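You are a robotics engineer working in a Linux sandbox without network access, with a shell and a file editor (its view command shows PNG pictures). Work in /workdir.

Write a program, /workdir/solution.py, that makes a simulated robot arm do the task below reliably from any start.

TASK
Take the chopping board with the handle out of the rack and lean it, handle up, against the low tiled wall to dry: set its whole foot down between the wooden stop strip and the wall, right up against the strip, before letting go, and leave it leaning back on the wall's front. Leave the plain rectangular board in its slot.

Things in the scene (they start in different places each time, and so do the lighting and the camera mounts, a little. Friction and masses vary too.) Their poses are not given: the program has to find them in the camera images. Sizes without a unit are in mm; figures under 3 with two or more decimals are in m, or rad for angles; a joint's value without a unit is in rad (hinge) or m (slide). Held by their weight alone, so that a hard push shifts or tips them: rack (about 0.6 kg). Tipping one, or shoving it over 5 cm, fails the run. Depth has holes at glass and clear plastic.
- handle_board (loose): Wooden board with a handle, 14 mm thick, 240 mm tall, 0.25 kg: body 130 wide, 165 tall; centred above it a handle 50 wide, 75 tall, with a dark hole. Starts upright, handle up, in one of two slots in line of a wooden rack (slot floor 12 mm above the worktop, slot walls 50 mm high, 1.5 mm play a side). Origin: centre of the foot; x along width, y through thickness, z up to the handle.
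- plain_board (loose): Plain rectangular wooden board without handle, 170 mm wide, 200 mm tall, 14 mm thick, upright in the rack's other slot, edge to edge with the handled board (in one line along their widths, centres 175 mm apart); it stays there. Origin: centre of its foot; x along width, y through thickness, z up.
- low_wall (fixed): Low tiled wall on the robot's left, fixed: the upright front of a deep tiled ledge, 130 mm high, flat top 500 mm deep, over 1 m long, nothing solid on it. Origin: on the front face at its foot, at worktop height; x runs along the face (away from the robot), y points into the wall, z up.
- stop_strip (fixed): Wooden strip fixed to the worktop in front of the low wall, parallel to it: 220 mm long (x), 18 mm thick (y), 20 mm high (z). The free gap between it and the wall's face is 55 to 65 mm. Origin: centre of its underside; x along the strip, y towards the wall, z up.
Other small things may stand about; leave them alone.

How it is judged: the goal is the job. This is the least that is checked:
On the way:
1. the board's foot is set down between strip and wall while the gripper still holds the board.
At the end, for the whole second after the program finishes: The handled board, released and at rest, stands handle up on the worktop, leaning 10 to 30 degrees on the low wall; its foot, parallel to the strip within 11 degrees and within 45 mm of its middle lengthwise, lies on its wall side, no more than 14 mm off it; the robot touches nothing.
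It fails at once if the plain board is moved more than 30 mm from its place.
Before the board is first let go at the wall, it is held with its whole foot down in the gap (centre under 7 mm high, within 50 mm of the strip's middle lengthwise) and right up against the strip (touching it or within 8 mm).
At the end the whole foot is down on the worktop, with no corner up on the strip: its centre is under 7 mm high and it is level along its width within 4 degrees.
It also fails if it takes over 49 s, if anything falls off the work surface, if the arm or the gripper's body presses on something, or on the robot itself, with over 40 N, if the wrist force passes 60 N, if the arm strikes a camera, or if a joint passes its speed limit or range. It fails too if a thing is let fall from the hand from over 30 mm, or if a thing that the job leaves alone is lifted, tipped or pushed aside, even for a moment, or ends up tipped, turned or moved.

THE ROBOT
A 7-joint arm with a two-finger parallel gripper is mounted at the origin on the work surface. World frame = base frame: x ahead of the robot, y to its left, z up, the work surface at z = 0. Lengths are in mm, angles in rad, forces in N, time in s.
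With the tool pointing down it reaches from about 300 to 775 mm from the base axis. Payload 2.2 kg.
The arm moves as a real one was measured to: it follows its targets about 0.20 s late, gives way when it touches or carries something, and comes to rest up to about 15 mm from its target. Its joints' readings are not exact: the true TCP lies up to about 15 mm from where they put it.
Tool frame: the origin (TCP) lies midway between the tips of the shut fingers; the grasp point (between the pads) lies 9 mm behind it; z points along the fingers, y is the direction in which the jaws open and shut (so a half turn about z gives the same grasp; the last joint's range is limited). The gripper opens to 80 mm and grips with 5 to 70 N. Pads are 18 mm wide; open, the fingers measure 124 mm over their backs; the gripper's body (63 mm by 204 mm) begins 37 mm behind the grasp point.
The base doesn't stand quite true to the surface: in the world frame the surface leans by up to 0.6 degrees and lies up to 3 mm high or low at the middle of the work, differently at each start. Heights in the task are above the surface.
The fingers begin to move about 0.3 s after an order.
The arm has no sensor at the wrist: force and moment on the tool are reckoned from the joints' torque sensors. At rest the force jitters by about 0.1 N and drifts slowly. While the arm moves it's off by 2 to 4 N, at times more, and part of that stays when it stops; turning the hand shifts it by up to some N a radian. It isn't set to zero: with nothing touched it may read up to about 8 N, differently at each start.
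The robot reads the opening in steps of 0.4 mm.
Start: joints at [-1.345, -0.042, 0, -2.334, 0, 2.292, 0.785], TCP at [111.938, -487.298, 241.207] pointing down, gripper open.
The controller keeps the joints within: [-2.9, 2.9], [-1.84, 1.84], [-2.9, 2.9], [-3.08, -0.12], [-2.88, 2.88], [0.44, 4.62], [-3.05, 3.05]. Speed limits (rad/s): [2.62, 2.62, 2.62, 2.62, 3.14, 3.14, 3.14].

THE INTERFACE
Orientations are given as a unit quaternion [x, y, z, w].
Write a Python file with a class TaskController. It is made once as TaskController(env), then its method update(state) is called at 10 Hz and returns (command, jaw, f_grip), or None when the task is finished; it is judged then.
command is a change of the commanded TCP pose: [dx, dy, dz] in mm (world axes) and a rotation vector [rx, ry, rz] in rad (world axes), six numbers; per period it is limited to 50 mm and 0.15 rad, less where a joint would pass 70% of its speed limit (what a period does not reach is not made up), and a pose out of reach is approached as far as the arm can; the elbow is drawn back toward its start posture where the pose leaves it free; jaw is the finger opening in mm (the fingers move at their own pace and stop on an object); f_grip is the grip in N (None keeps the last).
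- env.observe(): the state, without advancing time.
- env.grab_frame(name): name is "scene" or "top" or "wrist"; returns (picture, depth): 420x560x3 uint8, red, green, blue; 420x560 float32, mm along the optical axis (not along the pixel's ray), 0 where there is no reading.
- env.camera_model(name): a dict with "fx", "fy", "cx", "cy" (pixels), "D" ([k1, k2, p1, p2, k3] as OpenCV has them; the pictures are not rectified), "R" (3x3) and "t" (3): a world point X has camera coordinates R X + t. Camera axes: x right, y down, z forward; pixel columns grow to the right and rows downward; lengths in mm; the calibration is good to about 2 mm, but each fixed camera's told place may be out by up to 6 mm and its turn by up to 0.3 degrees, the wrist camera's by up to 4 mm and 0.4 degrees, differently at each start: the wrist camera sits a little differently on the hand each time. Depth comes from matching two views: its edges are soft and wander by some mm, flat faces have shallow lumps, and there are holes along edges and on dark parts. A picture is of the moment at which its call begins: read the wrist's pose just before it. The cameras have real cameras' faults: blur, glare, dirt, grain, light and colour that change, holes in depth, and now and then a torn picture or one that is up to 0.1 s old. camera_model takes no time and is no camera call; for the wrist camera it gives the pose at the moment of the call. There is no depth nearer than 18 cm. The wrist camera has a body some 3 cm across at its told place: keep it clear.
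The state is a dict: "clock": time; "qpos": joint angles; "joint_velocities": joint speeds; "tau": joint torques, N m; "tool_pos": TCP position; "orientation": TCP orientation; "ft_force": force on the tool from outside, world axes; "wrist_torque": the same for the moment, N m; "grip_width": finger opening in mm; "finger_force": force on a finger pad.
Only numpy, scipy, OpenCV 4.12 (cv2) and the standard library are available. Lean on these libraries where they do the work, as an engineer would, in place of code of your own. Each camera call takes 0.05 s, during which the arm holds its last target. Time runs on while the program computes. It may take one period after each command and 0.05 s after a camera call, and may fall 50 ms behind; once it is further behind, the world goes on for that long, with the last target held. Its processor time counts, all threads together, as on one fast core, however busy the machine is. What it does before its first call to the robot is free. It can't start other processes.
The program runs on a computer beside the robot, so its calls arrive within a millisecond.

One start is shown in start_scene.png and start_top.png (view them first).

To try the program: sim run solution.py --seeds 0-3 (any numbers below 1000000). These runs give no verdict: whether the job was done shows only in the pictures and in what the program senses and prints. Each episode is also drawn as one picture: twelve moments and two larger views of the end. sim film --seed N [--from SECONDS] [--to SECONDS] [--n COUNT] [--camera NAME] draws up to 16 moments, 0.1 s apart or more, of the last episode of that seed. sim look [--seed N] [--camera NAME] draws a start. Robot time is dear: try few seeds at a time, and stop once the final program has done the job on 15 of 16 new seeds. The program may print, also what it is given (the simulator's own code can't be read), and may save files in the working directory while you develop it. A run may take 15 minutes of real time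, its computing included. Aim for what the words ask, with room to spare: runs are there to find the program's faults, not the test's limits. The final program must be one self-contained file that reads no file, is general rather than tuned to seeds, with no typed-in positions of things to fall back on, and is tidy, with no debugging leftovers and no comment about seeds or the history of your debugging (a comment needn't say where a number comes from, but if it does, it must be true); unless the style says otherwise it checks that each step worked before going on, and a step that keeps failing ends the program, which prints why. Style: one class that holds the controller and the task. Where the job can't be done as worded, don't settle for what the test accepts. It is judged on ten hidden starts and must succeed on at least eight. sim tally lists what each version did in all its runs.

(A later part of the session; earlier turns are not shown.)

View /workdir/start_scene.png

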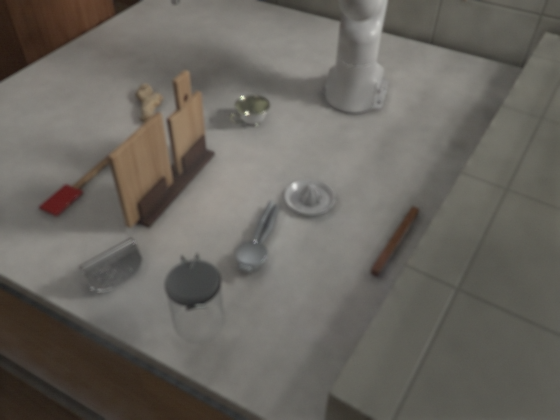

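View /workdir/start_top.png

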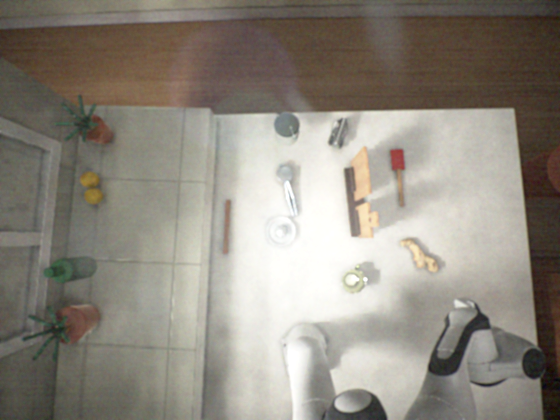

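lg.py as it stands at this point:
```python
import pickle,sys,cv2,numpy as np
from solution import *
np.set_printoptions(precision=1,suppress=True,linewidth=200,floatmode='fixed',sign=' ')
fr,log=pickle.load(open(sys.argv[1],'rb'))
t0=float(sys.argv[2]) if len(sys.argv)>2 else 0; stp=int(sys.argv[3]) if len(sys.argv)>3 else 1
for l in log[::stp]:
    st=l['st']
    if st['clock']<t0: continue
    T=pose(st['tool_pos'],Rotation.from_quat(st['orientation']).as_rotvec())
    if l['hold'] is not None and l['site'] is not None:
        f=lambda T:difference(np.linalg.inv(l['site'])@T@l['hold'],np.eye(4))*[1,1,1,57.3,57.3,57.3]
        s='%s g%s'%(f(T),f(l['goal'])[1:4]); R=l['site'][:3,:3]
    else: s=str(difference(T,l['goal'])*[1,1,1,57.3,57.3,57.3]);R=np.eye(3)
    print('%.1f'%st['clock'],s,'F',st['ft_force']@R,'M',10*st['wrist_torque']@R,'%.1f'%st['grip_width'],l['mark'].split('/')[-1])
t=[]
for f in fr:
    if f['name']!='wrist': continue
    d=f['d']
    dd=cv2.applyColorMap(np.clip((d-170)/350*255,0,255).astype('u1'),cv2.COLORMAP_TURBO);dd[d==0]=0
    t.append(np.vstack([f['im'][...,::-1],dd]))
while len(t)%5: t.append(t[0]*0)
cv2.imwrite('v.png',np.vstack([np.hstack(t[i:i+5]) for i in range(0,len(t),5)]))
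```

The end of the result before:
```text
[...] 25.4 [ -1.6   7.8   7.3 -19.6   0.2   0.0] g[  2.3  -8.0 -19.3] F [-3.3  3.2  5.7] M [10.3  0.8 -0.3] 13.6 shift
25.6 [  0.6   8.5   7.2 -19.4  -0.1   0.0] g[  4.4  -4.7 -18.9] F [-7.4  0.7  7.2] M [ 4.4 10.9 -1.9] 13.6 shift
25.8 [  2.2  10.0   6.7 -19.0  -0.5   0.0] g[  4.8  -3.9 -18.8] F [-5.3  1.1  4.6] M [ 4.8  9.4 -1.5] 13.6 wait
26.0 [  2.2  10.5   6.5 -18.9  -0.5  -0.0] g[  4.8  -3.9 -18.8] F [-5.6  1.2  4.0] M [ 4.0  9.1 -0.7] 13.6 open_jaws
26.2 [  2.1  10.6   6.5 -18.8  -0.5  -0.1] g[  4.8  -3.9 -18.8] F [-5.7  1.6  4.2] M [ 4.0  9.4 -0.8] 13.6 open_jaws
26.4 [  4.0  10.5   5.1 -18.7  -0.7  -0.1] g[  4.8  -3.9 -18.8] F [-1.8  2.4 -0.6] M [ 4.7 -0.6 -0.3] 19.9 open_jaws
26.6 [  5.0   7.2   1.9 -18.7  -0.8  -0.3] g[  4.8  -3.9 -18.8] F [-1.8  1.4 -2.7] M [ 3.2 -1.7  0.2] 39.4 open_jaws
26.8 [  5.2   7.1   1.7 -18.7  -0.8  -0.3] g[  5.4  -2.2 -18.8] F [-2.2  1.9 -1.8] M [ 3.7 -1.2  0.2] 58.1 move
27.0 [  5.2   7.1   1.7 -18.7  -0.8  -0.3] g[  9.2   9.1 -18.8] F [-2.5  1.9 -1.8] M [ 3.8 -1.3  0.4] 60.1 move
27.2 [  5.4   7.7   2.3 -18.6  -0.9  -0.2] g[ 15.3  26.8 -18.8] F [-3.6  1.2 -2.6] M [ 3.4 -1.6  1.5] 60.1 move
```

```bash
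cd /workdir; sed -i "/print('lean'/d;/print('strip'/d;/print('handle'/d;/print(name, /d" solution.py; cat solution.py; sim run solution.py --seeds 100-107
```

```text
"""Take the handled chopping board out of its rack and lean it on the low wall.

The fixed cameras give a rough map. The wrist camera then measures the strip and the board
from close to the poses in which the arm will work on them, so that the errors of the joint
readings cancel. The worktop, the strip and the wall are finally found by touch.

Poses are 4x4 matrices in the frame of the arm's readings. Lengths are in mm, angles in rad.
"""
from collections import deque

import cv2
import numpy as np
from scipy import ndimage, optimize
from scipy.spatial.transform import Rotation

PERIOD = 0.1
LAG_STEPS = 3               # periods after which a command shows in the readings

BOARD_THICK, BOARD_TALL, BODY_WIDE, BODY_TALL, HANDLE_WIDE = 14.0, 240.0, 130.0, 165.0, 50.0
PLAIN_TALL, SLOT_FLOOR = 200.0, 12.0
WALL_HIGH = 130.0
STRIP_LONG, STRIP_THICK, STRIP_HIGH = 220.0, 18.0, 20.0
GAP_MIN, GAP_MAX = 55.0, 65.0

GRIP_DEPTH = 30.0           # fingertips below the top of the handle
GRIP_FORCE = 70.0
JAW_OPEN = 60.0
TRAVEL_HEIGHT = 370.0       # of the TCP: the empty hand clears the boards, a held board the wall
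HOVER_HEIGHT = 9.0          # of the foot: off the worktop, but below the top of the strip
PRELOAD = 12.0              # the arm is soft: a goal this far inside a surface presses a few N

OFF_STRIP, HEIGHT, LEAN = range(3)      # the coordinates of the board's stance in the gap
HAND_DOWN = np.diag([1.0, -1.0, -1.0, 1.0])
TRIM_LIMIT = np.array([25, 25, 25, 0.08, 0.08, 0.08])
TRIM_TURN_ONLY = np.array([0, 0, 0, 1, 1, 1])


class StepFailed(Exception):
    """A step did not have the effect it should have had."""


def pose(position=(0, 0, 0), rotvec=(0, 0, 0)):
    T = np.eye(4)
    T[:3, :3] = Rotation.from_rotvec(rotvec).as_matrix()
    T[:3, 3] = position
    return T


def difference(A, B):
    """The shift and the rotation vector (world axes) that take pose B to pose A."""
    return np.r_[A[:3, 3] - B[:3, 3], Rotation.from_matrix(A[:3, :3] @ B[:3, :3].T).as_rotvec()]


def displaced(T, change):
    """Pose T after a shift and a turn about its own origin (world axes)."""
    out = pose(T[:3, 3] + change[:3], change[3:])
    out[:3, :3] = out[:3, :3] @ T[:3, :3]
    return out


def local(T, points):
    """Points in the coordinates of frame T."""
    return (points - T[:3, 3]) @ T[:3, :3]


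def ease(seconds):
    """Progress from 0 to 1 in this time, one value per period, starting and stopping smoothly."""
    u = np.linspace(0, 1, round(seconds / PERIOD) + 1)[1:]
    return u * u * (3 - 2 * u)


def line_frame(points):
    """Level frame on the worktop whose x axis is the line through the points, seen from above."""
    dx, dy, x, y = cv2.fitLine(np.float32(points[:, :2]), cv2.DIST_HUBER, 2.0, 0.01, 0.001).ravel()
    return pose((x, y, 0), (0, 0, np.arctan2(dy * np.sign(dx), abs(dx))))


def middle(values):
    """Midpoint and length of the range that evenly spread values cover, ignoring strays."""
    low, high = np.percentile(values, [3, 97])
    return (low + high) / 2, (high - low) / 0.94


def clusters(points, cell):
    """The points split into groups that hang together seen from above, largest first."""
    if len(points) == 0:
        return []
    index = tuple(((points[:, :2] - points[:, :2].min(0)) // cell).astype(int).T)
    grid = np.zeros([i.max() + 1 for i in index], bool)
    grid[index] = True
    labels, count = ndimage.label(grid, np.ones((3, 3)))
    labels = labels[index]
    return sorted((points[labels == k] for k in range(1, count + 1)), key=len, reverse=True)


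def require(condition, complaint):
    if not condition:
        raise StepFailed(complaint)


class TaskController:
    """The job is a generator that sets a goal for the tool and yields once per period."""

    def __init__(self, env):
        self.env = env
        self.state = env.observe()
        self.goal = self.tool()
        self.trim = np.zeros(6)             # added to the goal against friction and sag
        self.sent = deque([self.goal] * LAG_STEPS, LAG_STEPS)       # the last commanded poses
        self.jaw = JAW_OPEN
        self.site = None                    # on the worktop, midway along the strip's wall side
        self.gap = None                     # between strip and wall
        self.hold = None                    # pose of the held board in the tool frame
        self.stance = None                  # goal for the board in the gap
        self.free_force = None              # force reading with the board hanging free there
        self.free_trim = None               # and the trim then
        self.steps = self.job()

    def update(self, state):
        self.state = state
        try:
            next(self.steps)
        except StopIteration:
            return None
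        except StepFailed as why:
            print(f"Stopped at {state['clock']:.1f} s: {why}")
            return None
        target = displaced(self.goal, self.trim)
        command = difference(target, self.sent[-1])
        self.sent.append(target)
        return command, self.jaw, GRIP_FORCE

    # ---------------------------------------------------------------- the task

    def job(self):
        rough_site, rough_board = yield from self.attempt(self.survey)
        yield from self.move(displaced(self.goal, [60, 40, TRAVEL_HEIGHT - self.goal[2, 3], 0, 0, 0]))
        yield from self.attempt(self.measure_site, rough_site)
        yield from self.attempt(self.grasp, rough_board)
        yield from self.lift_out()
        corner = yield from self.attempt(self.set_down)
        leaning = yield from self.attempt(self.lean_back, corner)
        yield from self.let_go(leaning)
        yield from self.attempt(self.inspect)

    @staticmethod
    def attempt(step, *args, tries=3):
        """Run a step, and again if it fails. The step is told how often it has failed."""
        for failures in range(tries):
            try:
                return (yield from step(failures, *args))
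            except StepFailed as why:
                if failures == tries - 1:
                    raise
                print(f"Trying again: {why}")

    def survey(self, failures):
        """Rough frames of the strip and of the board, from the fixed cameras."""
        yield from self.wait(0.3 * failures)
        clouds = []
        for camera in ("top", "scene"):
            points = self.cloud(camera)
            points = local(self.worktop(points), points)
            reach = np.hypot(points[:, 0], points[:, 1])
            clouds.append(points[(points[:, 0] > 200) & (reach < 950) & (points[:, 2] > -20)])
        both = np.vstack(clouds)
        wall = self.find_wall(clouds[0])
        return self.find_strip_roughly(both, wall), self.find_board_roughly(both, wall)

    def measure_site(self, failures, rough):
        """Measure the strip and the wall with the wrist camera, from a new place after a failure."""
        points, worktop = yield from self.look(rough, (45, -10 - 20 * failures, 320 + 15 * failures))
        site, self.gap = self.find_strip(points, rough)
        self.site = worktop @ site

    def grasp(self, failures, rough):
        """Measure the board with the wrist camera and grip its handle from above."""
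        if failures:
            yield from self.open_jaws()
            yield from self.move(self.goal @ pose((0, 0, min(0, self.goal[2, 3] - TRAVEL_HEIGHT))))
        points, worktop = yield from self.look(rough, (0, -10 - 12 * failures, TRAVEL_HEIGHT))
        board = worktop @ self.find_board(points, rough)
        grip = board @ pose((0, 0, BOARD_TALL - GRIP_DEPTH)) @ HAND_DOWN
        yield from self.move(grip @ pose((0, 0, -GRIP_DEPTH - 20)))
        yield from self.move(grip, speed=100)
        yield from self.settle(1.5, 0.007)
        along, across, depth = local(self.tool(), board[:3, 3])
        require(abs(along) < 12 and abs(across) < 8 and abs(depth - BOARD_TALL + GRIP_DEPTH) < 8,
                "the fingers do not get round the handle")
        self.jaw = 0.0
        yield from self.wait(1.0)
        require(self.gripping(), "the fingers did not close on the handle")
        self.hold = pose((along, 0, depth)) @ HAND_DOWN

    def lift_out(self):
        """Straight up out of the slot, then higher and sideways, away from the plain board."""
        yield from self.move(self.goal @ pose((0, 0, -70)), speed=120)
        yield from self.move(self.goal @ pose((0, -40, -80)))
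        require(self.gripping(), "the board did not come out of the rack")

    def set_down(self, failures):
        """Lower the upright board into the gap, then feel for the strip and for the worktop.

        Returns the stance in which the foot touches both.
        """
        clear = (self.gap - BOARD_THICK) / 2
        if failures:
            yield from self.shift([clear, 40, 0], 1.0)
        else:
            yield from self.move(self.holding([clear, WALL_HIGH + 30, 0]))
        yield from self.move(self.holding([clear, 40, 0]), speed=200)
        self.stance = np.array([clear - 5, HOVER_HEIGHT, 0])
        yield from self.move(self.holding(self.stance), speed=80)
        yield from self.settle(3, 0.01)
        require(self.gripping(), "the board was lost on the way to the wall")
        require(self.read_stance()[HEIGHT] < STRIP_HIGH - 5, "the foot does not go down into the gap")
        self.free_force, self.free_trim = np.array(self.state["ft_force"]), self.trim
        yield from self.feel(OFF_STRIP, 2.5, "strip")
        yield from self.feel(HEIGHT, 4.0, "worktop")
        return self.read_stance()

    def lean_back(self, failures, corner):
        """Tip the board on to the wall, with its foot pressed into the corner at the strip.

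        Returns the stance in which it touches the wall too.
        """
        lean = optimize.brentq(
            lambda a: BOARD_THICK * np.cos(a) + WALL_HIGH * np.tan(a) - self.gap, 0, 1)
        leaning = np.array([corner[OFF_STRIP], corner[HEIGHT], lean])
        press = PRELOAD + 5 * failures
        pressed = leaning + [-press / 2, -press, 0.02]
        yield from self.shift(pressed, 1.0 if failures else 2.5, TRIM_TURN_ONLY)
        yield from self.wait(0.6)
        error = self.read_stance() - leaning
        require(self.gripping(), "the board slipped out of the fingers")
        require(error[OFF_STRIP] < 6, "the foot has come away from the strip")
        require(error[HEIGHT] < 7 and self.load(HEIGHT) > 2, "the foot has come off the worktop")
        require(abs(error[LEAN]) < 0.06, "the board does not reach the wall")
        return leaning

    def let_go(self, leaning):
        """Ease off so that the arm does not spring, open, and draw back along the handle."""
        self.trim = self.free_trim
        yield from self.shift(leaning + [-3, -7, 0.01], 0.4)
        yield from self.wait(0.2)
        yield from self.open_jaws()
        yield from self.move(self.goal @ pose((0, 0, -GRIP_DEPTH - 45)), speed=120)

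    def inspect(self, failures):
        """Check with the wrist camera how the board stands."""
        points, worktop = yield from self.look(self.site, (30, -50 - 20 * failures, 340))
        p = local(np.linalg.inv(worktop) @ self.site, points)
        face = p[(abs(p[:, 0]) < STRIP_LONG / 2) & (p[:, 2] > 35) & (p[:, 2] < 110)
                 & (p[:, 1] > -10) & (p[:, 1] < self.gap - 12)]
        require(len(face) > 300, "the board is not seen in the gap")
        along = middle(face[:, 0])[0]
        face = face[abs(face[:, 0] - along) < BODY_WIDE / 2 - 15]
        A = np.c_[face[:, 0] - along, face[:, 2], np.ones(len(face))]
        skew, slope, offset = np.linalg.lstsq(A, face[:, 1], rcond=None)[0]
        lean = np.arctan(slope)
        off_strip = offset + slope * BOARD_THICK * np.sin(lean)
        lean, skew = np.degrees([lean, np.arctan(skew)])
        found = (f"the board leans {lean:.1f} deg, its foot {off_strip:.1f} mm off the strip, "
                 f"{along:.0f} mm from its middle and turned {skew:.1f} deg")
        require(10 < lean < 30 and abs(off_strip) < 10 and abs(along) < 45 and abs(skew) < 11, found)
        print(f"Done: {found}")

    # ---------------------------------------------------------------- the held board

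    def gripping(self):
        return abs(self.state["grip_width"] - BOARD_THICK) < 3

    def holding(self, stance):
        """Tool pose for a stance: foot's front edge off the strip, back edge's height, lean."""
        off_strip, height, lean = stance
        back_edge = pose((0, off_strip + BOARD_THICK * np.cos(lean), height), (-lean, 0, 0))
        return self.site @ back_edge @ pose((0, -BOARD_THICK / 2, 0)) @ np.linalg.inv(self.hold)

    def read_stance(self):
        """The board's stance according to the arm's readings."""
        board = np.linalg.inv(self.site) @ self.tool() @ self.hold
        foot, to_back = board[:3, 3], board[:3, 1] * BOARD_THICK / 2
        return np.array([(foot - to_back)[1], (foot + to_back)[2], np.arctan2(board[1, 2], board[2, 2])])

    def load(self, axis):
        """Contact force that pushes the board off the strip (OFF_STRIP) or up (HEIGHT)."""
        return (self.state["ft_force"] - self.free_force) @ self.site[:3, 1 + axis]

    def shift(self, stance, seconds, trimmed=0):
        """Take the board smoothly to another stance, trimming only the axes given."""
        start = self.stance
        for u in ease(seconds):
            self.stance = start + u * (stance - start)
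            self.goal = self.holding(self.stance)
            self.correct(0.2 * trimmed)
            yield

    def feel(self, axis, force, name):
        """Bring one coordinate of the stance down until something stops the foot.

        The force reading is rough, so a foot that stays far behind its goal counts as stopped too.
        """
        places, loads = deque(maxlen=4), deque(maxlen=2)
        while self.stance[axis] > -35:
            self.stance[axis] -= 2.0
            self.goal = self.holding(self.stance)
            self.correct(0.2 * TRIM_TURN_ONLY)
            yield
            places.append(self.read_stance()[axis])
            loads.append(self.load(axis))
            behind = places[-1] - self.stance[axis]
            pressing = behind > PRELOAD and np.mean(loads) > force or behind > 1.5 * PRELOAD
            if pressing and np.ptp(places) < 3:
                require(abs(places[-1]) < 12, f"the foot is stopped {places[-1]:.0f} mm from the {name}")
                return
        raise StepFailed(f"the foot does not meet the {name}")

    # ---------------------------------------------------------------- motion

    def tool(self):
        return pose(self.state["tool_pos"], Rotation.from_quat(self.state["orientation"]).as_rotvec())

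    @staticmethod
    def wait(seconds):
        for _ in range(round(seconds / PERIOD)):
            yield

    def open_jaws(self):
        self.jaw = JAW_OPEN
        for _ in self.wait(2.0):
            if self.state["grip_width"] > JAW_OPEN - 5:
                return
            yield
        raise StepFailed("the fingers do not open")

    def correct(self, gain):
        """Draw the trim towards the amount by which the tool falls short of its commands."""
        shortfall = difference(self.sent[0], self.tool())
        self.trim = np.clip(self.trim + gain * (shortfall - self.trim), -TRIM_LIMIT, TRIM_LIMIT)

    def move(self, target, speed=350.0):
        """Move in a straight line, starting and stopping smoothly."""
        start, change = self.goal, difference(target, self.goal)
        for u in ease(0.5 + max(np.linalg.norm(change[:3]) / speed, np.linalg.norm(change[3:]) / 0.7)):
            self.goal = displaced(start, u * change)
            self.correct(0.15)
            yield

    def settle(self, distance, angle):
        """Give the tool up to 1.5 s to come to rest this close to its goal."""
        for _ in self.wait(1.5):
            before = self.tool()
            self.correct(0.3)
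            yield
            error, step = difference(self.goal, self.tool()), difference(self.tool(), before)
            if (np.linalg.norm(error[:3]) < distance and np.linalg.norm(error[3:]) < angle
                    and np.linalg.norm(step[:3]) < 0.6 and np.linalg.norm(step[3:]) < 0.002):
                return

    # ---------------------------------------------------------------- vision

    def look(self, frame, position):
        """Point the hand down at a position in a frame and take a wrist picture.

        Returns its points in the frame of the worktop as it shows there, and that frame.
        """
        yield from self.move(frame @ pose(position) @ HAND_DOWN)
        yield from self.settle(8, 0.03)
        points = self.cloud("wrist")
        worktop = self.worktop(points)
        return local(worktop, points), worktop

    def cloud(self, camera):
        """World points of one depth picture."""
        model = self.env.camera_model(camera)
        _, depth = self.env.grab_frame(camera)
        rows, columns = np.nonzero(depth > 0)
        require(len(rows) > 10000, f"the {camera} camera gives no depth")
        K = np.array([[model["fx"], 0, model["cx"]], [0, model["fy"], model["cy"]], [0, 0, 1]])
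        pixels = np.float32(np.c_[columns, rows])[:, None]
        rays = cv2.undistortPoints(pixels, K, np.array(model["D"], float))[:, 0]
        points = np.c_[rays, np.ones(len(rays))] * depth[rows, columns][:, None]
        return (points - model["t"]) @ np.array(model["R"])

    @staticmethod
    def worktop(points):
        """The world frame, tilted and raised to lie in the worktop as these points show it."""
        near = points[(abs(points[:, 2]) < 35) & (np.hypot(points[:, 0], points[:, 1]) < 850)][::5]
        require(len(near) > 500, "the worktop is not in view")
        A = np.c_[near[:, :2], np.ones(len(near))]
        plane = np.array([0, 0, np.median(near[:, 2])])
        for tolerance in (12, 8, 5, 4, 3):
            flat = abs(near[:, 2] - A @ plane) < tolerance
            plane = np.linalg.lstsq(A[flat], near[flat, 2], rcond=None)[0]
        return pose((0, 0, plane[2]), (plane[1], -plane[0], 0))

    @staticmethod
    def find_wall(points):
        """Frame at the foot of the wall's face, y into the wall."""
        ledges = clusters(points[abs(points[:, 2] - WALL_HIGH) < 12], 8)
        require(ledges and len(ledges[0]) > 2000, "the low wall is not in view")
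        ledge = ledges[0]
        band = ledge[:, 0] // 15
        edge = np.array([ledge[band == b][ledge[band == b, 1].argmin()] for b in np.unique(band)])
        return line_frame(edge)

    @staticmethod
    def find_strip_roughly(points, wall):
        """Slide the strip's footprint along the wall to where it best fits the heights."""
        p = local(wall, points)
        cell = 4.0
        edges = [np.arange(-600, 600, cell), np.arange(-130, -25, cell)]
        count = np.histogram2d(p[:, 0], p[:, 1], edges)[0]
        height = np.histogram2d(p[:, 0], p[:, 1], edges, weights=np.clip(p[:, 2], 0, STRIP_HIGH))[0]

        def mean_height(long, thick):
            size = (round(long / cell), round(thick / cell))
            return ndimage.uniform_filter(height, size) / (ndimage.uniform_filter(count, size) + 0.05)

        fit = mean_height(STRIP_LONG, 20) - mean_height(STRIP_LONG + 56, 52)
        i, j = np.unravel_index(fit.argmax(), fit.shape)
        require(fit[i, j] > 3, "no strip is seen in front of the wall")
        return wall @ pose((edges[0][i] + cell / 2, edges[1][j] + (cell + STRIP_THICK) / 2, 0))

    @staticmethod
    def find_board_roughly(points, wall):
        """The handle is the top of the long, thin group of points that the two boards make."""
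        tall = points[(points[:, 2] > WALL_HIGH + 15) & (local(wall, points)[:, 1] < -GAP_MAX)]
        for group in clusters(tall, 20):
            handle = group[group[:, 2] > SLOT_FLOOR + PLAIN_TALL + 12]
            if len(handle) < 20 or abs(np.percentile(handle[:, 2], 97) - SLOT_FLOOR - BOARD_TALL) > 20:
                continue
            line = line_frame(group)
            if middle(local(line, group)[:, 1])[1] < 60:
                return line @ pose((np.median(local(line, handle)[:, 0]), 0, 0))
        raise StepFailed("the handled board is not seen in the rack")

    @staticmethod
    def find_strip(points, rough):
        """The site's frame from the strip's top, and the gap from the wall's face."""
        p = local(rough, points)
        p = p[abs(p[:, 0]) < STRIP_LONG / 2 + 50]
        level = p[(abs(p[:, 1] + STRIP_THICK / 2) < 40) & (abs(p[:, 2] - STRIP_HIGH) < 4)]
        pieces = clusters(level, 3)
        require(pieces and len(pieces[0]) > 500, "the wrist camera does not see the strip")
        line = line_frame(level[abs(local(line_frame(pieces[0]), level)[:, 1]) < STRIP_THICK])
        top = local(line, level)
        top = top[abs(top[:, 1]) < STRIP_THICK]
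        (along, long), (across, thick) = middle(top[:, 0]), middle(top[:, 1])
        require(abs(long - STRIP_LONG) < 20 and abs(thick - STRIP_THICK) < 5,
                f"what should be the strip measures {long:.0f} by {thick:.0f} mm")
        site = line @ pose((along, across + STRIP_THICK / 2, 0))
        p = local(site, p)
        face = p[(p[:, 1] > GAP_MIN - 20) & (p[:, 1] < GAP_MAX + 20) & (abs(p[:, 2] - WALL_HIGH / 2) < 35)]
        require(len(face) > 200, "the wrist camera does not see the wall behind the strip")
        return rough @ site, np.clip(np.median(face[:, 1]), GAP_MIN, GAP_MAX)

    @staticmethod
    def find_board(points, rough):
        """The board's frame from the top of its handle and its shoulders."""
        p = local(rough, points)
        p = p[(abs(p[:, 1]) < 50) & (abs(p[:, 0]) < BODY_WIDE / 2 + 15)]
        top = p[abs(p[:, 2] - SLOT_FLOOR - BOARD_TALL) < 12]
        require(len(top) > 300, "the wrist camera does not see the handle")
        height = np.median(top[:, 2])
        top = top[abs(top[:, 2] - height) < 4]
        shoulders = p[abs(p[:, 2] - (height - BOARD_TALL + BODY_TALL)) < 4]
        require(len(shoulders) > 100, "the wrist camera does not see the board's shoulders")
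        line = line_frame(np.vstack([top, shoulders]))
        top = local(line, top)
        (along, wide), (across, thick) = middle(top[:, 0]), middle(top[:, 1])
        require(abs(wide - HANDLE_WIDE) < 10 and abs(thick - BOARD_THICK) < 5,
                f"what should be the handle measures {wide:.0f} by {thick:.0f} mm")
        return rough @ line @ pose((along, across, height - BOARD_TALL))
seed 100: ran (30.45 s)
  peaks (forces smoothed over 0.04 s; joint_speed as a share of its limit): {'wrist_N': 9.96, 'joint_speed': 0.4}
  printed:
    Done: the board leans 19.3 deg, its foot -0.2 mm off the strip, -2 mm from its middle and turned 0.4 deg
seed 101: ran (29.55 s)
  peaks (forces smoothed over 0.04 s; joint_speed as a share of its limit): {'wrist_N': 8.17, 'joint_speed': 0.35}
  printed:
    Done: the board leans 17.7 deg, its foot 1.0 mm off the strip, 4 mm from its middle and turned -0.0 deg
seed 102: ran (30.75 s)
  peaks (forces smoothed over 0.04 s; joint_speed as a share of its limit): {'wrist_N': 9.96, 'joint_speed': 0.38}
  printed:
    Done: the board leans 19.8 deg, its foot -0.2 mm off the strip, -3 mm from its middle and turned 0.2 deg
seed 103: ran (31.35 s)
  peaks (forces smoothed over 0.04 s; joint_speed as a share of its limit): {'wrist_N': 9.35, 'joint_speed': 0.37}
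  printed:
    Done: the board leans 21.8 deg, its foot -0.8 mm off the strip, 1 mm from its middle and turned 0.1 deg
seed 104: ran (28.85 s)
  peaks (forces smoothed over 0.04 s; joint_speed as a share of its limit): {'wrist_N': 8.44, 'joint_speed': 0.37}
  printed:
    Done: the board leans 18.6 deg, its foot 0.3 mm off the strip, -0 mm from its middle and turned 0.1 deg
seed 105: ran (32.15 s)
  peaks (forces smoothed over 0.04 s; joint_speed as a share of its limit): {'wrist_N': 8.9, 'joint_speed': 0.4}
  printed:
    Done: the board leans 20.9 deg, its foot -0.1 mm off the strip, -1 mm from its middle and turned 0.2 deg
seed 106: ran (30.91 s, 0.06 s of it while the program computed)
  peaks (forces smoothed over 0.04 s; joint_speed as a share of its limit): {'wrist_N': 9.57, 'joint_speed': 0.37}
  printed:
    Done: the board leans 21.1 deg, its foot -0.2 mm off the strip, -1 mm from its middle and turned 0.5 deg
seed 107: ran (28.95 s)
  peaks (forces smoothed over 0.04 s; joint_speed as a share of its limit): {'wrist_N': 9.04, 'joint_speed': 0.37}
  printed:
    Done: the board leans 21.6 deg, its foot 0.2 mm off the strip, -1 mm from its middle and turned 0.3 deg
seed 100 drawn, picture: /workdir/pics/film_23_100.png
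seed 101 drawn, picture: /workdir/pics/film_23_101.png
seed 102 drawn, picture: /workdir/pics/film_23_102.png
seed 103 drawn, picture: /workdir/pics/film_23_103.png
seed 104 drawn, picture: /workdir/pics/film_23_104.png
seed 105 drawn, picture: /workdir/pics/film_23_105.png
seed 106 drawn, picture: /workdir/pics/film_23_106.png
seed 107 drawn, picture: /workdir/pics/film_23_107.png
8 run
```

```bash
cd /workdir; sed -i 's/readings cancel. The worktop, the strip and the wall are finally found by touch./readings largely cancel. The strip and the worktop are finally found by touch./' solution.py; sim run solution.py --seeds 108-115 | grep -v drawn; sim film --seed 108 --from 10.5 --to 15 --n 12 --camera wrist; sim tally
python3 - <<'E'
import cv2,glob,numpy as np
t=[]
for s in range(100,116):
    im=cv2.imread(glob.glob(f'pics/film_*_{s}.png')[0])
    t.append(np.hstack([im[:225,:300],im[450:675,900:1200],cv2.resize(im[675:,:600],(300,225))]))
cv2.imwrite('v.png',np.hstack([np.vstack(t[:8]),np.vstack(t[8:])]))
E
ls pics | grep part
```

View /workdir/v.png

```text
seed 108: ran (29.95 s)
  peaks (forces smoothed over 0.04 s; joint_speed as a share of its limit): {'wrist_N': 8.87, 'joint_speed': 0.36}
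  printed:
    Done: the board leans 21.5 deg, its foot 0.4 mm off the strip, 1 mm from its middle and turned -0.3 deg
seed 109: ran (31.25 s)
  peaks (forces smoothed over 0.04 s; joint_speed as a share of its limit): {'wrist_N': 8.65, 'joint_speed': 0.4}
  printed:
    Done: the board leans 20.9 deg, its foot -0.7 mm off the strip, -1 mm from its middle and turned 0.3 deg
seed 110: ran (29.15 s)
  peaks (forces smoothed over 0.04 s; joint_speed as a share of its limit): {'wrist_N': 8.04, 'joint_speed': 0.36}
  printed:
    Done: the board leans 18.6 deg, its foot 0.1 mm off the strip, 3 mm from its middle and turned -0.0 deg
seed 111: ran (30.81 s, 0.06 s of it while the program computed)
  peaks (forces smoothed over 0.04 s; joint_speed as a share of its limit): {'wrist_N': 9.81, 'joint_speed': 0.37}
  printed:
    Done: the board leans 21.7 deg, its foot -0.7 mm off the strip, -1 mm from its middle and turned -0.1 deg
seed 112: ran (30.05 s)
  peaks (forces smoothed over 0.04 s; joint_speed as a share of its limit): {'wrist_N': 7.8, 'joint_speed': 0.38}
  printed:
    Done: the board leans 19.5 deg, its foot 1.2 mm off the strip, 1 mm from its middle and turned -0.0 deg
seed 113: ran (28.15 s)
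  peaks (forces smoothed over 0.04 s; joint_speed as a share of its limit): {'wrist_N': 7.86, 'joint_speed': 0.35}
  printed:
    Done: the board leans 17.6 deg, its foot 0.3 mm off the strip, 4 mm from its middle and turned 0.5 deg
seed 114: ran (28.95 s)
  peaks (forces smoothed over 0.04 s; joint_speed as a share of its limit): {'wrist_N': 8.68, 'joint_speed': 0.34}
  printed:
    Done: the board leans 19.8 deg, its foot 0.6 mm off the strip, 1 mm from its middle and turned 0.4 deg
seed 115: ran (28.65 s)
  peaks (forces smoothed over 0.04 s; joint_speed as a share of its limit): {'wrist_N': 8.79, 'joint_speed': 0.35}
  printed:
    Done: the board leans 21.5 deg, its foot -0.4 mm off the strip, -0 mm from its middle and turned 0.3 deg
8 run
picture: /workdir/pics/part_1_108.png
version 1, probe.py: 3 runs, on seeds 0-2; peak wrist force 1 N, highest fall 0 mm, largest shift of a thing to be left alone 0 mm
version 2, dev.py: 2 runs, on seeds 0-1; peak wrist force 7 N, highest fall 0 mm, largest shift of a thing to be left alone 0 mm
version 3, dev.py: 3 runs, on seeds 2-4; peak wrist force 18 N, highest fall 0 mm, largest shift of a thing to be left alone 2 mm
version 4, dev.py: 4 runs, on seeds 4-7; peak wrist force 9 N, highest fall 0 mm, largest shift of a thing to be left alone 1 mm
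version 5, dev.py: 3 runs, on seeds 8-10; peak wrist force 9 N, highest fall 0 mm, largest shift of a thing to be left alone 1 mm
version 6, solution.py: 8 runs, on seeds 100-107; peak wrist force 10 N, highest fall 0 mm, largest shift of a thing to be left alone 2 mm
version 7, solution.py as it stands: 8 runs, on seeds 108-115; peak wrist force 10 N, highest fall 0 mm, largest shift of a thing to be left alone 3 mm
part_0_6.png
part_1_108.png
```

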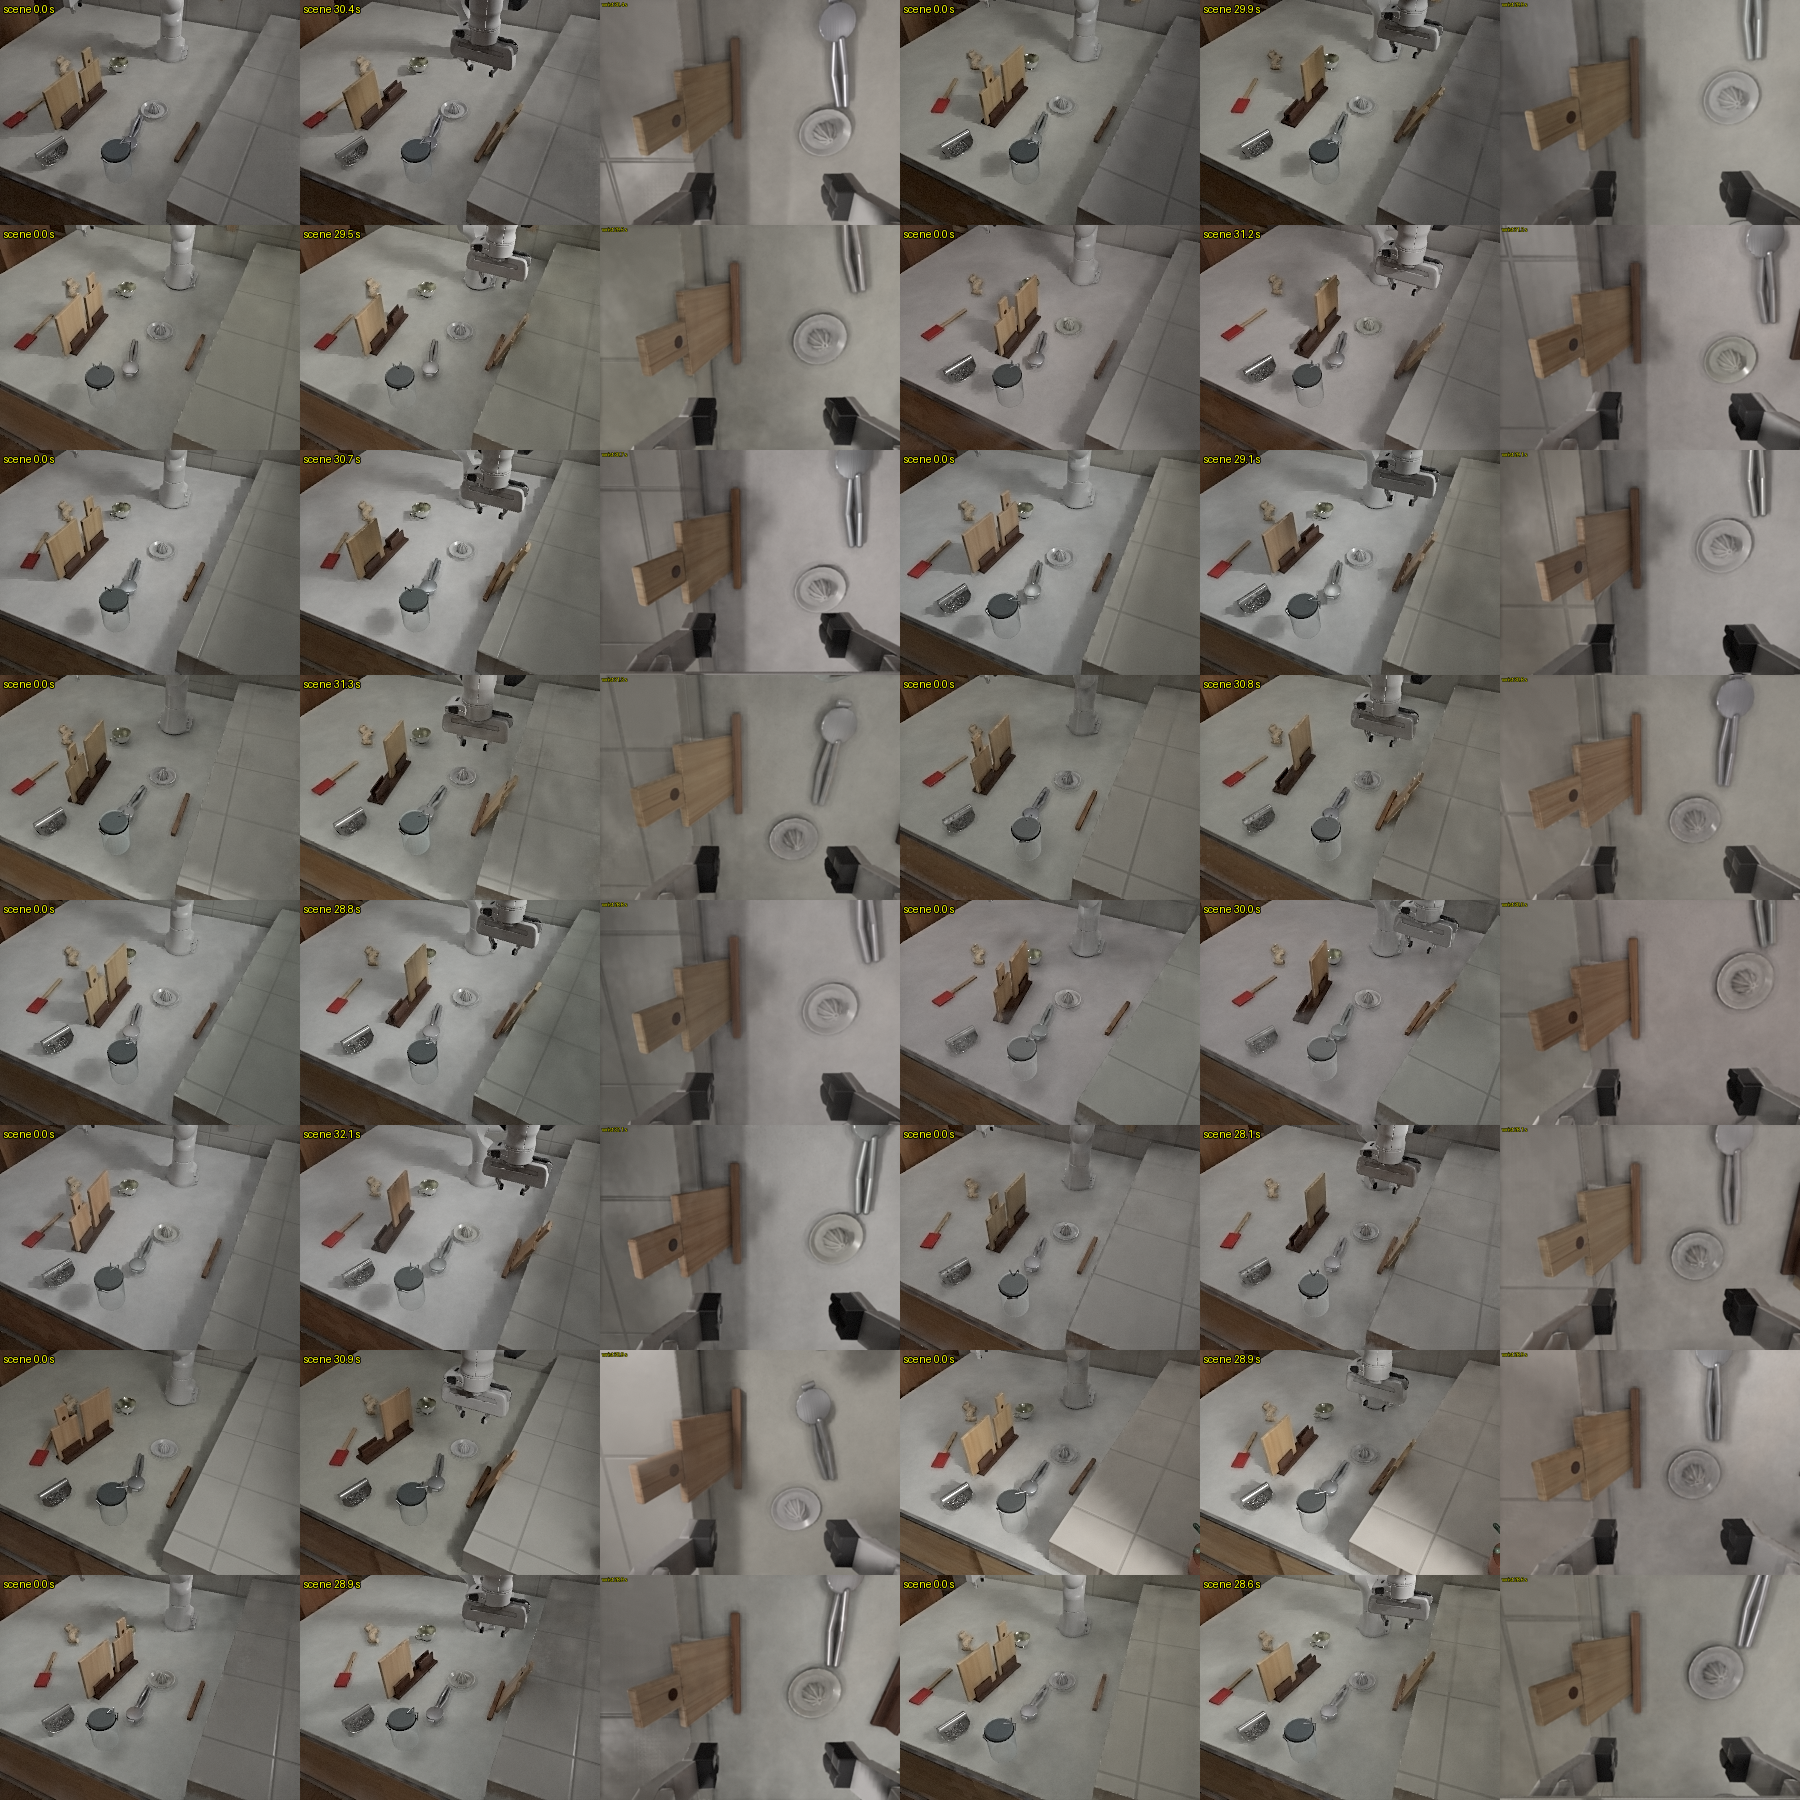

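View /workdir/pics/part_1_108.png

```bash
cd /workdir; for f in data/r6915 data/r6916 data/r9158 data/r12632; do python3 lg.py $f.pkl 10.8 2 | cut -c1-140 | head -15; echo; done; grep -n "print\|open(" solution.py
```

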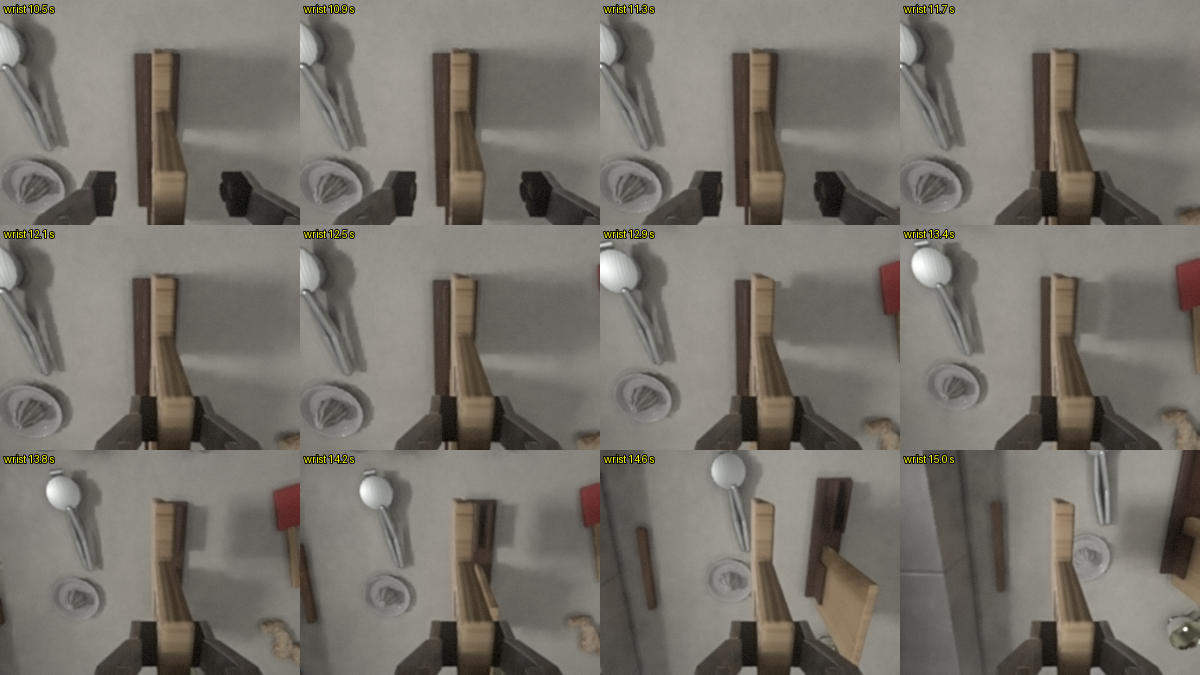

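```text
10.8 [ 0.2  0.4  0.8  0.3 -0.1  0.1] F [ 0.8 -0.2 -2.7] M [ 2.3 -0.1  0.6] 60.1 wait
11.0 [ 0.0  0.2  0.7  0.2 -0.1  0.2] F [ 0.8 -1.2 -3.2] M [ 3.1 -0.2  0.9] 60.1 wait
11.2 [ 0.0  0.1  0.6  0.2 -0.0  0.2] F [ 0.9 -1.0 -2.9] M [ 2.9 -0.1  0.8] 53.8 wait
11.4 [ 0.0  0.0  0.6  0.2 -0.0  0.2] F [ 0.8 -1.1 -2.7] M [ 2.7 -0.1  0.8] 34.3 wait
11.6 [ 0.0  0.1  0.6  0.2 -0.1  0.3] F [ 0.4 -1.2 -3.0] M [ 1.8 -0.2  0.6] 14.4 wait
11.8 [ 121.9 -417.3    3.7   -0.4    0.7   -3.9] g[-419.0    4.7   -0.6] F [ 1.2 -1.0 -1.2] M [ 3.3  1.3  1.2] 13.6 move
12.0 [ 121.9 -417.4    3.7   -0.4    0.7   -3.9] g[-418.9   15.9   -0.6] F [ 1.4 -0.8 -1.2] M [ 3.7  1.0  1.1] 13.6 move
12.2 [ 122.0 -417.4    3.8   -0.4    0.7   -3.9] g[-418.8   33.3   -0.6] F [ 1.6 -0.8 -4.9] M [ 3.7  0.2  1.2] 13.6 move
12.4 [ 124.7 -417.8    9.3   -0.4    0.3   -3.9] g[-418.6   52.0   -0.6] F [ 0.3  0.3 -5.3] M [ 2.8  0.0  0.1] 13.6 move
12.6 [ 126.6 -418.4   29.6   -0.5    0.1   -3.8] g[-418.4   67.0   -0.6] F [-0.9 -0.5 -6.5] M [ 3.3 -0.5 -0.6] 13.6 move
12.8 [ 126.5 -418.9   53.3   -0.5    0.1   -3.8] g[-418.4   73.1   -0.6] F [-1.3 -0.2 -5.3] M [ 2.6 -0.5 -1.0] 13.6 move
13.0 [ 125.5 -418.7   67.6   -0.5    0.2   -3.8] g[-412.0   85.5   -0.6] F [-0.1  0.4 -4.7] M [ 1.8  0.1 -0.2] 13.6 move
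13.2 [ 124.0 -416.0   74.1   -0.4    0.5   -3.6] g[-398.1  112.9   -0.6] F [-2.0 -0.3 -6.2] M [ 1.7 -0.7 -1.4] 13.6 move
13.4 [ 124.4 -405.7   93.3   -0.2    0.8   -3.3] g[-384.1  140.2   -0.6] F [-0.9 -1.4 -5.4] M [ 1.7 -0.5 -0.6] 13.6 move
13.6 [ 126.2 -390.9  124.9   -0.2    0.7   -3.3] g[-377.7  152.6   -0.6] F [ 1.1  1.7 -5.2] M [ 1.7  0.2  0.6] 13.6 move

10.8 [ 0.5 -0.6  0.3 -0.2  0.2 -0.0] F [-1.1 -0.8  0.4] M [-0.8  1.9 -0.0] 60.1 wait
11.0 [ 0.6 -0.6  0.4 -0.2  0.1 -0.0] F [-1.1 -0.5  0.5] M [-0.4  2.1 -0.2] 53.8 wait
11.2 [ 0.6 -0.6  0.4 -0.2  0.1 -0.0] F [-1.2 -0.4  0.6] M [-0.4  2.0 -0.2] 34.3 wait
11.4 [ 0.6 -0.5  0.4 -0.2  0.1 -0.0] F [-1.2 -0.3  0.9] M [-0.6  2.4 -0.2] 14.4 wait
11.6 [ -11.9 -449.8    5.8   -0.6    1.0    5.0] g[-449.4    7.1   -0.4] F [-1.4 -0.1  1.4] M [ 1.0  3.0  0.0] 13.6 move
11.8 [ -11.9 -449.9    5.8   -0.6    1.0    5.0] g[-449.3   18.3   -0.4] F [-0.5  0.6  1.1] M [ 2.4  1.3  0.2] 13.6 move
12.0 [ -11.8 -449.9    5.9   -0.6    1.0    5.0] g[-449.1   35.7   -0.4] F [ 0.2  0.4 -3.1] M [ 1.6 -0.2  0.2] 13.6 move
12.2 [ -10.1 -449.9   11.7   -0.6    0.7    5.0] g[-449.0   54.4   -0.4] F [ 1.4  0.7 -5.2] M [ 2.5 -2.8  0.4] 13.6 move
12.4 [  -8.7 -450.5   32.1   -0.7    0.6    5.0] g[-448.9   69.4   -0.4] F [ 0.4  0.8 -2.7] M [ 1.9 -0.4 -0.2] 13.6 move
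12.6 [  -8.1 -451.0   55.5   -0.7    0.5    5.0] g[-448.8   75.5   -0.4] F [-0.3  0.8 -3.0] M [ 1.7  0.3 -0.5] 13.6 move
12.8 [  -8.8 -451.0   69.8   -0.8    0.4    5.0] g[-442.5   87.9   -0.4] F [-0.0 -2.8 -2.8] M [-3.7 -0.1  1.3] 13.6 move
13.0 [ -10.8 -448.4   76.8   -0.7    0.7    5.2] g[-428.6  115.3   -0.4] F [ 0.6 -1.3 -4.0] M [-1.4 -1.2  0.7] 13.6 move
13.2 [ -12.1 -440.1   96.0   -0.7    1.1    6.1] g[-414.7  142.7   -0.4] F [ 0.8  0.9 -2.3] M [ 1.4 -0.8 -0.2] 13.6 move
13.4 [ -12.2 -428.8  127.2   -1.0    1.1    6.4] g[-408.3  155.2   -0.4] F [-0.4 -1.1 -3.7] M [-0.6  0.0  0.3] 13.6 move
13.6 [ -12.6 -418.7  151.7   -1.3    0.8    6.3] g[-391.6  155.4   -0.4] F [ 1.3 -0.1 -1.4] M [ 0.2 -1.8  0.7] 13.6 move

10.8 [ 0.5  1.1  0.4  0.6 -0.1 -0.1] F [ 0.6 -3.0 -0.7] M [-10.2  -2.4   1.6] 60.1 settle
11.1 [ 0.3  1.1  0.2  0.5 -0.1 -0.1] F [ 0.9 -3.3 -0.7] M [-11.0  -3.1   1.4] 60.1 settle
11.2 [ 0.2  0.7  0.0  0.4 -0.1  0.0] F [ 1.3 -3.6 -0.8] M [-12.2  -4.8   0.8] 60.1 settle
11.4 [ 0.1  0.3 -0.0  0.3 -0.0  0.1] F [ 1.3 -2.8 -1.4] M [-11.1  -5.3   0.2] 60.1 wait
11.7 [ 0.1  0.2 -0.0  0.2 -0.0  0.2] F [ 1.2 -2.6 -1.4] M [-10.1  -4.4   0.5] 60.1 wait
11.8 [ 0.1  0.2 -0.0  0.2 -0.0  0.2] F [ 0.6 -2.6 -1.3] M [-10.3  -3.2   1.3] 44.5 wait
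12.1 [ 0.1  0.2 -0.1  0.2 -0.0  0.2] F [ 0.8 -2.1 -1.2] M [-9.0 -3.4  1.2] 24.2 wait
12.2 [ 0.2  1.1 -0.1  0.2 -0.0  0.3] F [ 0.8 -2.1 -0.5] M [-8.5 -3.0  0.5] 13.6 wait
12.4 [ 174.9 -413.7    3.5   -0.4    0.7   -4.0] g[-415.4    9.7   -0.6] F [ 0.7 -2.3 -1.1] M [-9.1 -3.4  1.4] 13.6 move
12.7 [ 174.9 -413.7    3.5   -0.4    0.7   -4.0] g[-415.2   24.6   -0.6] F [ 0.5 -2.4 -1.2] M [-9.1 -2.4  2.0] 13.6 move
12.8 [ 175.8 -413.8    5.2   -0.4    0.6   -4.0] g[-415.1   43.3   -0.6] F [-0.5 -2.3 -3.8] M [-7.9  0.6  3.2] 13.6 move
13.1 [ 179.1 -414.3   19.5   -0.5    0.1   -4.0] g[-414.9   60.8   -0.6] F [-1.3 -2.5 -4.4] M [-10.2   2.5   5.1] 13.6 move
13.2 [ 179.6 -414.9   43.6   -0.5    0.0   -3.9] g[-414.8   71.9   -0.6] F [-0.1 -4.2 -3.1] M [-14.4  -0.7   4.4] 13.6 move
13.4 [ 178.8 -414.8   63.0   -0.5    0.1   -3.9] g[-413.0   77.0   -0.6] F [-1.3 -4.1 -3.9] M [-16.0   1.9   6.5] 13.6 move
13.7 [ 177.6 -414.1   71.4   -0.5    0.2   -3.9] g[-401.9   98.7   -0.6] F [-0.5 -3.4 -3.3] M [-11.3   0.5   4.0] 13.6 move

10.8 [ 0.2 -0.1  0.7  0.2 -0.0  0.5] F [-1.6  1.2 -1.0] M [-0.7 -1.0  0.6] 60.1 settle
11.0 [ 0.2 -0.3  0.6  0.1 -0.0  0.5] F [-1.7  1.6 -1.0] M [-0.9 -1.1  0.4] 60.1 settle
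11.2 [ 0.1 -0.3  0.3  0.1 -0.0  0.5] F [-2.0  1.1 -0.8] M [-0.5 -1.0  1.0] 60.1 settle
11.4 [-0.0 -0.3  0.1  0.1 -0.0  0.5] F [-1.9  1.0 -0.4] M [-0.1 -0.8  0.9] 60.1 settle
11.6 [-0.0 -0.3  0.0  0.1 -0.0  0.4] F [-1.8  0.7 -0.5] M [-0.1 -0.8  1.1] 60.1 wait
11.8 [ 0.0 -0.1  0.0  0.0 -0.0  0.3] F [-2.2  0.6 -1.1] M [-0.6 -1.2  1.4] 60.1 wait
12.0 [ 0.0 -0.1 -0.0  0.0  0.0  0.3] F [-2.2  0.1 -1.1] M [-0.4 -1.3  1.7] 53.8 wait
12.2 [-0.0 -0.2 -0.0  0.0  0.0  0.3] F [-2.2  0.2 -1.0] M [-0.4 -1.3  1.6] 34.3 wait
12.4 [ 0.0 -0.0 -0.0  0.0 -0.0  0.3] F [-2.3 -0.2 -0.9] M [-1.3 -0.9  1.5] 14.4 wait
12.6 [  -1.5 -475.3    4.4   -0.5    0.9  -16.3] g[-476.3    6.1   -0.6] F [-2.2  0.1  0.7] M [ 1.9 -0.1  1.6] 13.6 move
12.8 [  -1.6 -475.4    4.4   -0.5    0.9  -16.3] g[-476.2   17.2   -0.6] F [-2.7  0.1  1.0] M [ 2.2 -0.5  2.1] 13.6 move
13.0 [  -1.5 -475.4    4.5   -0.5    0.9  -16.3] g[-476.1   34.7   -0.6] F [-2.5 -0.3 -3.0] M [ 1.8 -0.9  2.2] 13.6 move
13.2 [   0.8 -476.2   10.0   -0.6    0.6  -16.3] g[-475.9   53.4   -0.6] F [-2.4 -0.7 -5.9] M [-0.3 -1.9  2.2] 13.6 move
13.4 [   2.3 -477.0   30.4   -0.7    0.4  -16.3] g[-475.8   68.3   -0.6] F [-2.7  1.6 -5.0] M [-1.6 -1.6  1.4] 13.6 move
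13.6 [   2.4 -476.9   54.3   -0.6    0.3  -16.3] g[-475.8   74.4   -0.6] F [-1.7  1.4 -4.5] M [-1.6 -1.2  0.7] 13.6 move

126:            print(f"Stopped at {state['clock']:.1f} s: {why}")
155:                print(f"Trying again: {why}")
266:        print(f"Done: {found}")
409:        """Slide the strip's footprint along the wall to where it best fits the heights."""
```

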